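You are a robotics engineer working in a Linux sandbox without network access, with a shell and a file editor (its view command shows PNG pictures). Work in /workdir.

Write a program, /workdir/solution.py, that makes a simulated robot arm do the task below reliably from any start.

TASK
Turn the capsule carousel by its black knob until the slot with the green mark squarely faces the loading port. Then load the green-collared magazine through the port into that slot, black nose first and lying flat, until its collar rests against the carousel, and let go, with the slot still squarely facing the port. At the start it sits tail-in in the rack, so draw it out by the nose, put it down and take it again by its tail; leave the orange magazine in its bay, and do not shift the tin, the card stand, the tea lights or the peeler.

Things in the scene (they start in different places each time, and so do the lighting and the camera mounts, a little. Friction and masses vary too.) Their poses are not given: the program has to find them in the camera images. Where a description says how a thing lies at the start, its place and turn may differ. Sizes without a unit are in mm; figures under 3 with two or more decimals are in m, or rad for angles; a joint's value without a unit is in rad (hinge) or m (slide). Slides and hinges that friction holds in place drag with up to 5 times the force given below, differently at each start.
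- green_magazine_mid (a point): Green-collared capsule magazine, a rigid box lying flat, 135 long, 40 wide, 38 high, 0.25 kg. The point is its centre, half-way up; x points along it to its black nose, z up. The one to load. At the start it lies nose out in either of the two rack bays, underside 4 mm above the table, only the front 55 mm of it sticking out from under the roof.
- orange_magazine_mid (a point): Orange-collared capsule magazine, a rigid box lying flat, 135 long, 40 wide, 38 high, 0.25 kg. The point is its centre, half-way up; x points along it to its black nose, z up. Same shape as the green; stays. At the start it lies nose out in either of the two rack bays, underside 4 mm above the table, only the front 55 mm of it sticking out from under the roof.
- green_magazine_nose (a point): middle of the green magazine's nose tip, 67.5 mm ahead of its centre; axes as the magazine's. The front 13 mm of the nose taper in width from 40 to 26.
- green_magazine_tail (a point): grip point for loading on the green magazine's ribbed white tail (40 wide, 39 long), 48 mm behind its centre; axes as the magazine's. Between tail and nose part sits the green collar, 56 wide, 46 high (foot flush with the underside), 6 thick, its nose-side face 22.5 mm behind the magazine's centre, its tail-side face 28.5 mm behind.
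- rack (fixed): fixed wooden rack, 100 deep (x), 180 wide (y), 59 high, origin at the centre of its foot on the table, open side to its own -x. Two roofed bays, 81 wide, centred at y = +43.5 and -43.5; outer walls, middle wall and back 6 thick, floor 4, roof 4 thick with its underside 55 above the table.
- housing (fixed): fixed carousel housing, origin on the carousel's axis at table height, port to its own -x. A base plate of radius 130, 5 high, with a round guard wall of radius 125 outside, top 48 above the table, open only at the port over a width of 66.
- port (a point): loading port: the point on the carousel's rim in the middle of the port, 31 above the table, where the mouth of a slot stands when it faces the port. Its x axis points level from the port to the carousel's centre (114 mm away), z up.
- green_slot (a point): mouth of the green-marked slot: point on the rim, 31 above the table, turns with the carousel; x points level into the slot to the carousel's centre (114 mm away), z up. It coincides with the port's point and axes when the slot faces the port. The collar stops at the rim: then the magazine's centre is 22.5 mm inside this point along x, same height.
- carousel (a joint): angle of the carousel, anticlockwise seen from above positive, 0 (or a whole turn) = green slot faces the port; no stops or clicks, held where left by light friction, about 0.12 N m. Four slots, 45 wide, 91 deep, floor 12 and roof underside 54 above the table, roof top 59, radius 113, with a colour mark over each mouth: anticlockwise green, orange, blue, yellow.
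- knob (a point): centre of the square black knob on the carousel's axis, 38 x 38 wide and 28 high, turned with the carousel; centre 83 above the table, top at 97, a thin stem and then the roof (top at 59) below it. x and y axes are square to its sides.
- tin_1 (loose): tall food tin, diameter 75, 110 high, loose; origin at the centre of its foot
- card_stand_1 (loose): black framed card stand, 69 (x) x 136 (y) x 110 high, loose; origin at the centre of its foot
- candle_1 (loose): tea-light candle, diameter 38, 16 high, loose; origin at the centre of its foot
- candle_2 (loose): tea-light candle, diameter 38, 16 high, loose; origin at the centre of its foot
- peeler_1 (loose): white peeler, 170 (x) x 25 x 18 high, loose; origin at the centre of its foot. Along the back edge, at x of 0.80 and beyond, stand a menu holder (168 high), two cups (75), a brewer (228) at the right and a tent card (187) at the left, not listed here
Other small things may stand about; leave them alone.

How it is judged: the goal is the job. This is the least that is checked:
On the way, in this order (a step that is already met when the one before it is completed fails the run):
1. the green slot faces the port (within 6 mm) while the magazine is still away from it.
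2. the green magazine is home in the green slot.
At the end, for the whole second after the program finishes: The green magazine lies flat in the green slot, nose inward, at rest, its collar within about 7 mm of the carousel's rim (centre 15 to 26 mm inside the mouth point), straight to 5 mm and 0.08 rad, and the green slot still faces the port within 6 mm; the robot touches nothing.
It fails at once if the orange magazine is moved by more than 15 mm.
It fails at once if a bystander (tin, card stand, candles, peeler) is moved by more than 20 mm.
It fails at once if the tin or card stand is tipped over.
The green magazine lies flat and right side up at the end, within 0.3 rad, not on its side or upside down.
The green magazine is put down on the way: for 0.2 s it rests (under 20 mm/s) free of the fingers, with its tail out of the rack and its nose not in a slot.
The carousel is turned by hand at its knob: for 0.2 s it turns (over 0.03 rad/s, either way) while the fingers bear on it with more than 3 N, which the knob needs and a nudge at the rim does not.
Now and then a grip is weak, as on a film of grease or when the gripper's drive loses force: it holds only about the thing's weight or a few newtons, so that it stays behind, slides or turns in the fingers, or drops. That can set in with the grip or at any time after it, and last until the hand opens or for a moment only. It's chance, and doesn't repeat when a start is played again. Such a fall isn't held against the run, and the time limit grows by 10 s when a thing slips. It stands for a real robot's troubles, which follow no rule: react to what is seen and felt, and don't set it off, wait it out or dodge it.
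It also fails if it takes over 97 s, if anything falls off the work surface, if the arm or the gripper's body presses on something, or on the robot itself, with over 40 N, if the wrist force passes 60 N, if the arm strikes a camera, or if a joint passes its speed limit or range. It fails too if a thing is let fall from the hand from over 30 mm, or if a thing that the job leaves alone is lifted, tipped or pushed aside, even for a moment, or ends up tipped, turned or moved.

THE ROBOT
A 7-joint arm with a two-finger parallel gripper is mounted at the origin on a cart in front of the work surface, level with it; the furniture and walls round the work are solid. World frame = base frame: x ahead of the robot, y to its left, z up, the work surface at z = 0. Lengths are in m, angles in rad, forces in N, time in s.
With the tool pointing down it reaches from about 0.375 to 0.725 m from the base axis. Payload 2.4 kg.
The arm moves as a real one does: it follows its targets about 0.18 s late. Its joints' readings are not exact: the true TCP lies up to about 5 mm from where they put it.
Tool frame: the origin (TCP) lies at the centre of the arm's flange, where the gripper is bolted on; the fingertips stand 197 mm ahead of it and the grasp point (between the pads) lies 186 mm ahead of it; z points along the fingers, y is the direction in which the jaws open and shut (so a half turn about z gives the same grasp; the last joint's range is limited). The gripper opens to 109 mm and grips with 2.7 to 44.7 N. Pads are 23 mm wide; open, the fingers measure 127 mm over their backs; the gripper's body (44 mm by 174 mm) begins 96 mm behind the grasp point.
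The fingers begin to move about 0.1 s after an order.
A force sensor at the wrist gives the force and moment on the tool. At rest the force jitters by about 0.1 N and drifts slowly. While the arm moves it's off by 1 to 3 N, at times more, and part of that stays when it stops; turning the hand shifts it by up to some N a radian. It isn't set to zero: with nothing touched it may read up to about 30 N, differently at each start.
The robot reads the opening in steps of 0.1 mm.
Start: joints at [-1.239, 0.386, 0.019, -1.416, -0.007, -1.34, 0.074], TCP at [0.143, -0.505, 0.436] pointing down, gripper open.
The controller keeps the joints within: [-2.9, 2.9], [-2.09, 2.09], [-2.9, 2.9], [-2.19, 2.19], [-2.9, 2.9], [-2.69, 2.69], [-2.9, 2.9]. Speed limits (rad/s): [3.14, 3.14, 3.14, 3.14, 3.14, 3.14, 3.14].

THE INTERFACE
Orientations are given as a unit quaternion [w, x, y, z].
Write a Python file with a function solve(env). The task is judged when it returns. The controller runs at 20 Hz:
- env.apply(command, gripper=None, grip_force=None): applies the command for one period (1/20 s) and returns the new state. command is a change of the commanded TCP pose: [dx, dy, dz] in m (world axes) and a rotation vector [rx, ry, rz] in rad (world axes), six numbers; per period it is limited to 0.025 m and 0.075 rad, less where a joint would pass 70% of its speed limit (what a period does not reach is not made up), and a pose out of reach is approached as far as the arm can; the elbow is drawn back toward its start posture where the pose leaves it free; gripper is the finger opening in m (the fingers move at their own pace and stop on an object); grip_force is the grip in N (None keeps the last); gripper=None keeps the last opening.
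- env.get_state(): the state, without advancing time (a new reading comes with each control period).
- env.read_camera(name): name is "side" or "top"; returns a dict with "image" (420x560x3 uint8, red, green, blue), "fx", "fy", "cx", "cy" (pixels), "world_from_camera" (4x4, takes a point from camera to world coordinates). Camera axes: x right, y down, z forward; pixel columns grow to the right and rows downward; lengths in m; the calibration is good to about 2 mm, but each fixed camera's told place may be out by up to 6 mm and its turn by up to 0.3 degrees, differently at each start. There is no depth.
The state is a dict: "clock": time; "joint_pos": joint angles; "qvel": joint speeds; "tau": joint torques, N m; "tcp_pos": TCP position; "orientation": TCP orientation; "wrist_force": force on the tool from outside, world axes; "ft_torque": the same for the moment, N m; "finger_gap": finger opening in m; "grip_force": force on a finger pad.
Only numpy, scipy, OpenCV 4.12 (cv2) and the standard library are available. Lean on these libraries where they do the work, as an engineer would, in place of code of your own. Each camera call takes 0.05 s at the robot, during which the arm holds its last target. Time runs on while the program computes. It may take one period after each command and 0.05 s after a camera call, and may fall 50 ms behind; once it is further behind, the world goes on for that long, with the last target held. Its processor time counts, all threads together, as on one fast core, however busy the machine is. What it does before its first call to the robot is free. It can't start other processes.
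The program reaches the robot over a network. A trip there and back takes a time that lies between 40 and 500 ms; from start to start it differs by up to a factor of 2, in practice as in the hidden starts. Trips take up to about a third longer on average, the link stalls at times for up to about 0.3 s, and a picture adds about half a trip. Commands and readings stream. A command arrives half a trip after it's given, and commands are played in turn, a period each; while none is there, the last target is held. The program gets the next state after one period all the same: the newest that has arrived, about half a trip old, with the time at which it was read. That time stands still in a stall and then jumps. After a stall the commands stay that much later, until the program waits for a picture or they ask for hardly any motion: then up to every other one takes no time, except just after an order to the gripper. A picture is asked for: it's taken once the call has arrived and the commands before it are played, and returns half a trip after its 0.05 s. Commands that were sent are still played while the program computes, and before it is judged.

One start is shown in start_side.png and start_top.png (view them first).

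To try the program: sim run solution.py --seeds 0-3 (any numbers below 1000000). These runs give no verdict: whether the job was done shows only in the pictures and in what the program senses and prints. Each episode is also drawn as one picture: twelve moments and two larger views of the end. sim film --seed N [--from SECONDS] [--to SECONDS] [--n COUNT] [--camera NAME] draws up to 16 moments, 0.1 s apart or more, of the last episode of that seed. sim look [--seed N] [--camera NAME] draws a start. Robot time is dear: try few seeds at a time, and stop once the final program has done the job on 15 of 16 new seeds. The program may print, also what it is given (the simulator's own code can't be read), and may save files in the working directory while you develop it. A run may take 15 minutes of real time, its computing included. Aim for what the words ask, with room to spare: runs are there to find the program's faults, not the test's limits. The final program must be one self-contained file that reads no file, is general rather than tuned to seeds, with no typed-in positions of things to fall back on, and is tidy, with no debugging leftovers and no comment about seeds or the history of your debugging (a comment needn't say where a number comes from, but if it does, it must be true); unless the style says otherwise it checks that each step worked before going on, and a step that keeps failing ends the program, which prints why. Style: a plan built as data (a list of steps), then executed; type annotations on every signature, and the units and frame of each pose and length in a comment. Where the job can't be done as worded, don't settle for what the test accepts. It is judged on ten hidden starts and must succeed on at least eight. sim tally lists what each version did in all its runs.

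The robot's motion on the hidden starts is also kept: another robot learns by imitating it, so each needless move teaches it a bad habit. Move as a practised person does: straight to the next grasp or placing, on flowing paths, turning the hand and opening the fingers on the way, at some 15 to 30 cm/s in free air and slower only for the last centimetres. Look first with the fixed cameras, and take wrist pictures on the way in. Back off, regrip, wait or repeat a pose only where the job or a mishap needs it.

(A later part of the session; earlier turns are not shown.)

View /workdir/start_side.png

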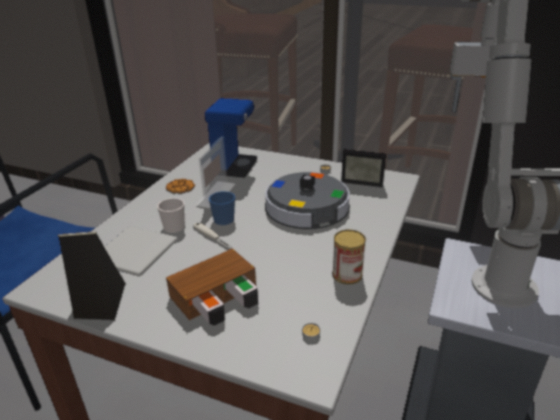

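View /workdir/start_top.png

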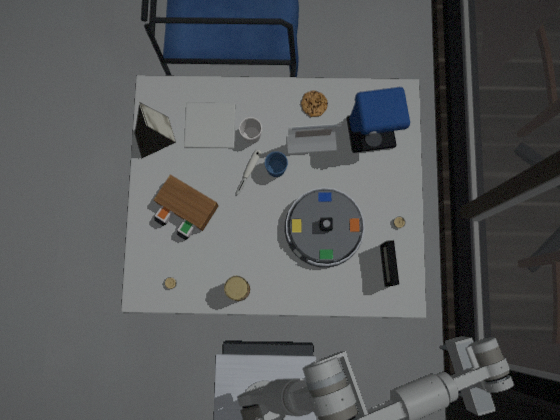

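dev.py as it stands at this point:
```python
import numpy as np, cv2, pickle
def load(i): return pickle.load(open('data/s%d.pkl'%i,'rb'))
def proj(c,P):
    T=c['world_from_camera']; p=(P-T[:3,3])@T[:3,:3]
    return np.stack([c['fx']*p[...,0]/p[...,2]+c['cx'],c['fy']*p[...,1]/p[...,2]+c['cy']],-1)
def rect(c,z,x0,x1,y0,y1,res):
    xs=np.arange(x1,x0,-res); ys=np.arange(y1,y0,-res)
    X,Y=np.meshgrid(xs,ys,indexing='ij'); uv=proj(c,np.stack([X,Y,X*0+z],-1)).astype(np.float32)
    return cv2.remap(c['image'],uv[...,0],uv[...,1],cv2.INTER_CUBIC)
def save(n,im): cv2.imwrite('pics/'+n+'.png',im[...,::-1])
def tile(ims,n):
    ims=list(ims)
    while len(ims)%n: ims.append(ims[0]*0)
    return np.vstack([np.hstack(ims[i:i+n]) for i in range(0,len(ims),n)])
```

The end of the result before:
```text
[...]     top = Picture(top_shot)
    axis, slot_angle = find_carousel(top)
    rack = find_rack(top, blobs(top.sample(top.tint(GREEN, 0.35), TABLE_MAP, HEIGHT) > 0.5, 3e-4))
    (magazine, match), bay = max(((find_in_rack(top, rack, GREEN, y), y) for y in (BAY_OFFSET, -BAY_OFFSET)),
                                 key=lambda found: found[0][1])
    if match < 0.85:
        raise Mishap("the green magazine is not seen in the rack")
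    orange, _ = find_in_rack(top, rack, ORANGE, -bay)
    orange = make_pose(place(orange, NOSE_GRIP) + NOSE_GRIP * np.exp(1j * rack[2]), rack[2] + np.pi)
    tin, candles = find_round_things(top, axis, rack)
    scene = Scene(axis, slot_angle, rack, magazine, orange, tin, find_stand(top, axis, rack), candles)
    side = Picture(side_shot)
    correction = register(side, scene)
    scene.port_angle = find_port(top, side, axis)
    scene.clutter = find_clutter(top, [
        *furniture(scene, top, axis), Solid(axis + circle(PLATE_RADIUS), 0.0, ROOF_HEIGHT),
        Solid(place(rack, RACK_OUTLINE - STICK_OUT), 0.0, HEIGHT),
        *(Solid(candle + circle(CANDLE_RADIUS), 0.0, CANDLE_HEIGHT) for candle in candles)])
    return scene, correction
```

```bash
cd /workdir && tail -n 32 src/d_arm.py; sed -n 1,110p src/e_job.py; cat show.py ed.py
```

```text

    def look(self, camera: str) -> dict:
        """Take a picture."""
        shot = self.env.read_camera(camera)
        self.state = self.env.get_state()
        return shot

    def gauge(self) -> Callable[[], tuple[complex, float]]:
        """A function for the level and the upward force (N) on the tool beyond the present one.

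        It allows for the part of the sensor's zero error that turns with the hand.
        """
        yaws, readings = (np.array(column) for column in zip(*self.idle_forces))
        turns = np.exp(1j * yaws) - np.exp(1j * yaws).mean()
        turning = np.vdot(turns, readings) / (np.vdot(turns, turns).real + 1.0)

        def read() -> np.ndarray:
            force = self.state["wrist_force"]
            return np.array([complex(*force[:2]) - turning * np.exp(1j * self.felt()[3]), force[2]])

        zero = read()
        return lambda: ((read() - zero)[0], (read() - zero)[1].real)

    def solids(self) -> list[Solid]:
        """The fingers and the gripper's body, roughly (scene frame)."""
        x, y, z, yaw, lean = self.hand
        pose, gap = np.array([x, y, yaw]), self.state["finger_gap"]
        blade = rectangle(-0.016 + 0.1 * min(lean, 0), 0.016 + 0.1 * max(lean, 0), 0.010)
        return [*(Solid(place(pose, blade + 1j * side * (gap + FINGER_THICKNESS) / 2), z - 0.013, z + 0.1) for side in (-1, 1)),
                Solid(place(pose, rectangle(-0.03, 0.03, 0.092) + 0.12 * lean), z + 0.09, z + 0.3)]


# --------------------------------------------------------------------------------- the job

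KNOB_PLAY = 0.013  # rad by which the knob trails the hand under a middling friction
TEST_LIFT = 0.035  # m of underside at which a magazine that is to go high is looked at first
LIFT_TRIMS = (0.0, 0.0, 0.0015, -0.0015)  # m, by how often the nose has struck the slot's mouth


class Job:
    """The moves of the job, and what they share."""

    def __init__(self, env: Any) -> None:
        self.arm = Arm(env)
        self.scene: Optional[Scene] = None
        self.correction = np.zeros(6)  # m, rad: takes the side camera into the scene frame
        self.rest = np.zeros(3)  # pose (scene frame) at which the magazine is to be put down
        self.carry: Optional[Route] = None  # from where the magazine lies to that pose, if planned
        self.entry: Optional[Route] = None  # from where it lies into the slot, if there is one
        self.route: Optional[Route] = None  # the one of the two on which it was last taken
        self.half_turns = 0  # of the hand's yaw from the magazine's heading
        self.reached = -1.0  # m past the rim to which the nose was last pushed
        self.strikes = 0  # of the nose on the slot's mouth

    # What is the case

    def scene_known(self) -> bool:
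        """The table has been read."""
        return self.scene is not None

    def slot_faces_port(self) -> bool:
        """The green slot was last seen square to the port."""
        return abs(wrap(self.scene.slot_angle - self.scene.port_angle)) * RIM_RADIUS < 0.0035

    def ready_to_load(self) -> bool:
        """The magazine was last seen where it can be taken by the tail and fed in."""
        return self.entry is not None

    def magazine_home(self) -> bool:
        """The magazine was pushed all the way, and was seen to stay there."""
        return self.reached > HOME_DEPTH - 0.010 and self.scene.depth(self.scene.magazine) > HOME_DEPTH - 0.005

    def dropped(self) -> bool:
        """The magazine is no longer between the pads."""
        return self.arm.state["finger_gap"] < 2 * HALF_WIDTH - 0.003

    def grip_failing(self) -> bool:
        """The magazine has gone, is prising the pads apart, or they have lost their force."""
        state = self.arm.state
        return abs(state["finger_gap"] - 2 * HALF_WIDTH) > 0.003 or state["grip_force"] < FIRM_GRIP / 2

    # Looking

    def survey(self) -> None:
        """Read the table with both cameras and plan the magazine's way before anything moves."""
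        self.scene, self.correction = read_scene(self.arm.look("top"), self.arm.look("side"))
        self.rest = choose_rest(self.scene)
        self.carry = plan_carry(self.scene, self.rest)

    def side_view(self) -> Picture:
        """A picture from the side camera."""
        return Picture(self.arm.look("side"), self.correction)

    def match_magazine(self, picture: Picture, guess: np.ndarray, height: float) -> tuple[np.ndarray, float]:
        """Pose (scene frame) and match of the magazine near a guess, level at a height (m)."""
        scene = self.scene
        hidden = [*furniture(scene, picture, place(guess)), *self.arm.solids(),
                  Solid(scene.axis + circle(RIM_RADIUS - 0.002), ROOF_HEIGHT, ROOF_HEIGHT)]
        if scene.in_rack(guess, 0.0):
            hidden.append(Solid(place(scene.rack, RACK_OUTLINE), 0.0, RACK_HEIGHT))
        if scene.depth(guess) < 0.01:  # the slot's floor is green too
            hidden.append(Solid(place(scene.port, rectangle(0.0, 0.04, SLOT_HALF_WIDTH)), SLOT_FLOOR, SLOT_FLOOR))
        return fit_magazine(picture, GREEN, guess, height, hidden)

    def see_magazine(self, picture: Picture, guesses: Sequence[np.ndarray]) -> bool:
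        """Look for the magazine lying near poses (scene frame), and note its pose if it is seen."""
        pose, match = max((self.match_magazine(picture, guess, self.scene.floor(guess)) for guess in guesses),
                          key=lambda found: found[1])
        if match > 0.88:
            self.scene.magazine = pose
        return match > 0.88

    def see_slot(self, picture: Picture) -> bool:
        """Note the green slot's direction if the picture shows it."""
        scene = self.scene
        angle = find_slot(picture, scene.axis, [*furniture(scene, picture, scene.axis), *self.arm.solids()])
        if angle is not None:
            scene.slot_angle = angle
        return angle is not None

    def look_from_aside(self) -> None:
        """Take the arm out of the top camera's way and find the magazine and the slot afresh."""
        arm, scene = self.arm, self.scene
        bearing = np.angle(complex(*arm.hand[:2]))
        swing = 0.55 if bearing < 0.15 else -0.55
        aside = 0.46 * np.exp(1j * (bearing + swing))
        arm.hop(np.array([aside.real, aside.imag, CRUISE_HEIGHT, arm.hand[3] + swing, 0.0]), CRUISE_HEIGHT, land=False)
        top = Picture(arm.look("top"))
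        self.see_slot(top)
        patches = [patch for patch in blobs(top.sample(top.tint(GREEN, 0.35), TABLE_MAP, HEIGHT) > 0.5, 3e-4)
                   if abs(patch.mean() - scene.axis) > RIM_RADIUS]
        guesses = [make_pose(patch.mean() - ahead * np.exp(1j * heading), heading)
                   for patch in sorted(patches, key=len)[-1:] for ahead in (0.005, 0.028)
                   for heading in box_pose(patch)[2] + np.pi / 2 * np.arange(4)]
        if not self.see_magazine(top, [scene.magazine, *guesses]):
            raise Impossible("the green magazine is not seen lying flat and right side up")

    # The carousel

    def reach_knob(self) -> None:
        """Bring the open fingers round the knob, turned so that one twist will do."""
        arm, scene = self.arm, self.scene
from dev import *
import sys
L,P=pickle.load(open('log/r%s.pkl'%sys.argv[1],'rb')); tags=sys.argv[2].split(','); st=int(sys.argv[3]) if len(sys.argv)>3 else 1
f=lambda v,n=1:' '.join('%6.*f'%(n,x) for x in v)
for i,(t,h,fe,s) in enumerate(L):
    if t in tags and i%st==0:
        R=np.exp(-1j*fe[3]); F=complex(*s['wrist_force'][:2])*R; M=complex(*s['ft_torque'][:2])*R
        print('%-9s %5.2f'%(t[:9],s['clock']),'cmd',f(h[:3]*1e3),'%.2f'%h[3],'err',f((fe-h)[:4]*1e3),'F',f([F.real,F.imag,s['wrist_force'][2]]),'M',f([M.real,M.imag,s['ft_torque'][2]],2),'g %.1f %.0f'%(s['finger_gap']*1e3,s['grip_force']))
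ims=[]
for t,n,r,h,s,sc,sh in P[2:]:
    uv=proj(r,np.r_[h[:2],.04]).astype(int); ims.append(cv2.resize(cv2.getRectSubPix(r['image'],(125,125),(float(uv[0]),float(uv[1]))),(500,500),interpolation=cv2.INTER_CUBIC))
if ims: save('t',tile(ims,3))
def edit(f,*pairs):
    s=open(f).read()
    for a,b in zip(pairs[::2],pairs[1::2]):
        assert s.count(a)==1,(f,a,s.count(a)); s=s.replace(a,b)
    open(f,'w').write(s)
def between(f,a,b,new):
    s=open(f).read(); i=s.index(a); j=s.index(b,i) if b else len(s); open(f,'w').write(s[:i]+new+s[j:])
```

```bash
cd /workdir && export OMP_NUM_THREADS=1; cat > zz.py <<'E'
from dev import *
import sys
for k in sys.argv[1:]:
    L,P=pickle.load(open('log/r%s.pkl'%k,'rb'))
    idx=[i for i,l in enumerate(L) if l[0]=='push_home' and L[i-1][0]!='push_home']
    for i in idx:
        j=i
        while j<len(L) and L[j][0]=='push_home': j+=1
        z0=L[i][2][2]; p0=L[i][2][:2]
        print(k,'cmd z0 %.1f felt z0 %.1f'%(L[i][1][2]*1e3,z0*1e3), 'Fz before close %.1f after %.1f'%(L[i-14][3]['wrist_force'][2],L[i][3]['wrist_force'][2]))
        print('  s ',' '.join('%5.1f'%(np.linalg.norm(l[2][:2]-p0)*1e3) for l in L[i:j:2][:22]))
        print('  z ',' '.join('%5.1f'%((l[2][2]-z0)*1e3) for l in L[i:j:2][:22]))
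        print('  Fz',' '.join('%5.1f'%((l[3]['wrist_force'][2]-L[i][3]['wrist_force'][2])) for l in L[i:j:2][:22]))
E
python zz.py 5 6 7 8 9 10 11 12
```

```text
6 cmd z0 25.0 felt z0 26.2 Fz before close -19.8 after -18.1
  s    0.0   0.1   0.3   1.7   3.0   3.9   5.8  10.8  15.3  19.3  22.6  24.9  27.2  29.6  32.2  35.0  38.4  44.6  55.8  67.9  80.4  92.5
  z    0.0   0.0   0.0   0.2   1.4   3.1  10.4  13.0  15.1  15.5  15.1  14.8  14.5  14.3  14.2  14.2  14.2  14.1  14.1  14.1  14.2  14.2
  Fz   0.0  -0.1  -2.0  -3.8  -4.6  -4.2  -4.9  -4.7  -4.5  -4.8  -4.6  -4.0  -5.1  -5.0  -5.2  -5.4  -4.9  -4.8  -4.7  -5.1  -5.1  -5.1
8 cmd z0 25.0 felt z0 26.3 Fz before close -1.2 after 2.5
  s    0.0   0.0   0.0   0.4   1.8   3.5   5.6  10.0  16.2  21.1  25.6  29.8  33.7  37.0  40.5  43.3  45.0  46.9  49.0  51.1  53.5  55.9
  z    0.0  -0.0   0.0   0.3   1.8   6.7  10.7  12.3  12.8  13.1  13.2  13.2  13.2  13.4  13.6  13.7  13.8  13.9  13.9  13.9  13.9  14.0
  Fz   0.0  -0.4  -4.6  -6.9  -7.3  -5.7  -5.9  -6.4  -6.4  -6.2  -6.0  -6.0  -5.7  -5.6  -6.3  -6.6  -6.3  -6.5  -6.4  -6.1  -6.0  -6.4
9 cmd z0 25.0 felt z0 26.2 Fz before close -1.7 after 0.9
  s    0.0   0.0   0.0   0.1   0.6   1.3   6.0  12.6  19.4  24.6  27.7  29.6  32.0  34.8  37.5  40.1  43.4  48.6  60.6  71.7  83.8  95.7
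  z    0.0   0.0   0.0   0.1   1.2   5.4   9.6  12.6  15.0  15.2  14.8  14.5  14.3  14.1  14.0  14.0  14.0  13.9  14.0  14.0  13.9  13.9
  Fz   0.0  -0.0  -2.3  -5.1  -5.5  -5.0  -6.1  -5.9  -6.2  -5.7  -6.1  -5.8  -5.9  -5.4  -5.1  -5.5  -5.5  -5.8  -5.1  -6.0  -5.2  -5.5
10 cmd z0 25.0 felt z0 26.4 Fz before close -22.6 after -17.6
  s    0.0   0.0   0.0   0.0   1.2   1.6   7.2  14.5  20.3  24.9  28.3  31.7  34.6  37.3  40.0  42.6  45.7  50.6  59.7  70.9  82.8  94.6
  z    0.0  -0.0  -0.0   0.1   1.0   5.6  10.0  13.5  14.4  14.4  14.2  14.0  13.9  13.8  13.8  13.8  13.8  13.8  13.8  13.8  13.8  13.8
  Fz   0.0   1.3  -1.3  -6.7  -7.4  -5.9  -5.8  -6.1  -6.8  -6.6  -6.6  -7.0  -6.5  -6.3  -6.2  -6.5  -6.2  -6.3  -7.0  -6.5  -6.9  -6.5
11 cmd z0 25.0 felt z0 26.4 Fz before close 2.9 after 5.6
  s    0.0   0.0   0.0   0.3   2.4   1.2   7.0  14.8  21.1  26.3  30.5  33.0  35.5  38.1  40.8  43.6  46.7  50.8  60.2  71.5  83.3  95.2
  z    0.0  -0.0  -0.0   0.0   1.5   6.0  10.2  13.6  14.5  14.4  14.2  14.0  13.9  13.8  13.8  13.8  13.8  13.8  13.8  13.8  13.8  13.7
  Fz   0.0   2.1  -0.6  -5.5  -6.6  -6.2  -6.0  -5.9  -6.2  -5.7  -5.8  -5.9  -5.8  -5.4  -5.9  -6.3  -5.8  -6.2  -6.1  -6.1  -6.1  -6.7
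12 cmd z0 25.0 felt z0 26.4 Fz before close -8.0 after -3.8
  s    0.0   0.0   0.0   0.0   0.7   1.5   6.4  13.0  19.1  21.2  22.1  24.8  26.0  26.1  26.0  25.7  25.5  24.5  20.0   9.7   2.3   3.4
  z    0.0  -0.1  -0.1  -0.0   1.4   6.0  10.0  13.0  14.9  14.7  14.1  13.9  13.7  13.3  13.2  12.6  12.5  13.0  13.4  13.7  13.8  13.8
  Fz   0.0  -0.0  -3.9  -6.4  -6.7  -6.5  -6.1  -6.1  -6.1  -3.4  -3.8  -3.4  -1.7  -2.0  -3.1  -5.2  -6.9  -6.6  -5.4  -7.1  -6.3  -6.5
12 cmd z0 25.0 felt z0 26.7 Fz before close -8.2 after -5.4
  s    0.0   0.0   0.0   0.0   2.2   1.4   6.3  14.7  22.6  29.2  32.8  35.2  37.6  40.2  42.9  45.7  48.2  50.3  51.1  46.7  39.4  31.0
  z    0.0  -0.0  -0.0  -0.0   1.1   5.1   9.5  12.8  14.6  14.5  14.2  13.9  13.7  13.6  13.6  13.7  13.7  13.7  13.6  12.5  12.4  12.7
  Fz   0.0   1.3   0.8  -4.7  -6.3  -4.9  -5.5  -4.8  -5.4  -5.1  -5.6  -5.0  -5.2  -5.5  -5.4  -4.3  -4.4  -4.2  -3.9  -4.8  -3.7  -4.6
12 cmd z0 25.0 felt z0 26.5 Fz before close -8.0 after -5.4
  s    0.0   0.0   0.0   0.0   0.1   2.1   4.1  11.0  18.6  23.6  25.7  27.9  29.0  29.0  29.0  29.0  28.5  28.3  27.9  24.1  15.4   6.3
  z    0.0  -0.0  -0.0  -0.0  -0.0   2.6   7.5  11.1  14.1  14.9  14.5  14.0  13.6  12.9  12.4  12.3  11.6  11.7  12.5  13.3  13.5  13.7
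  Fz   0.0   0.6   0.8  -0.1  -5.0  -4.5  -4.5  -4.7  -3.8  -3.6  -3.2  -2.3  -1.3  -0.7  -1.0  -1.9  -3.5  -4.2  -4.5  -4.1  -3.8  -4.3
12 cmd z0 25.0 felt z0 26.6 Fz before close -8.5 after -5.8
  s    0.0   0.0   0.0   0.0   1.8   2.0   5.9  14.8  22.3  29.2  33.2  35.8  38.2  40.8  43.4  46.2  49.0  52.3  56.7  68.1  80.1  91.3
  z    0.0  -0.0  -0.0   0.0   0.9   5.6  10.6  14.2  16.1  16.1  15.8  15.5  15.3  15.2  15.1  15.1  15.1  15.1  15.0  15.1  15.1  15.1
  Fz   0.0   1.3   1.4  -4.6  -5.6  -4.0  -5.3  -4.9  -5.3  -5.6  -5.1  -5.5  -5.0  -4.7  -4.7  -5.1  -4.9  -5.1  -4.1  -4.7  -4.3  -4.2
```

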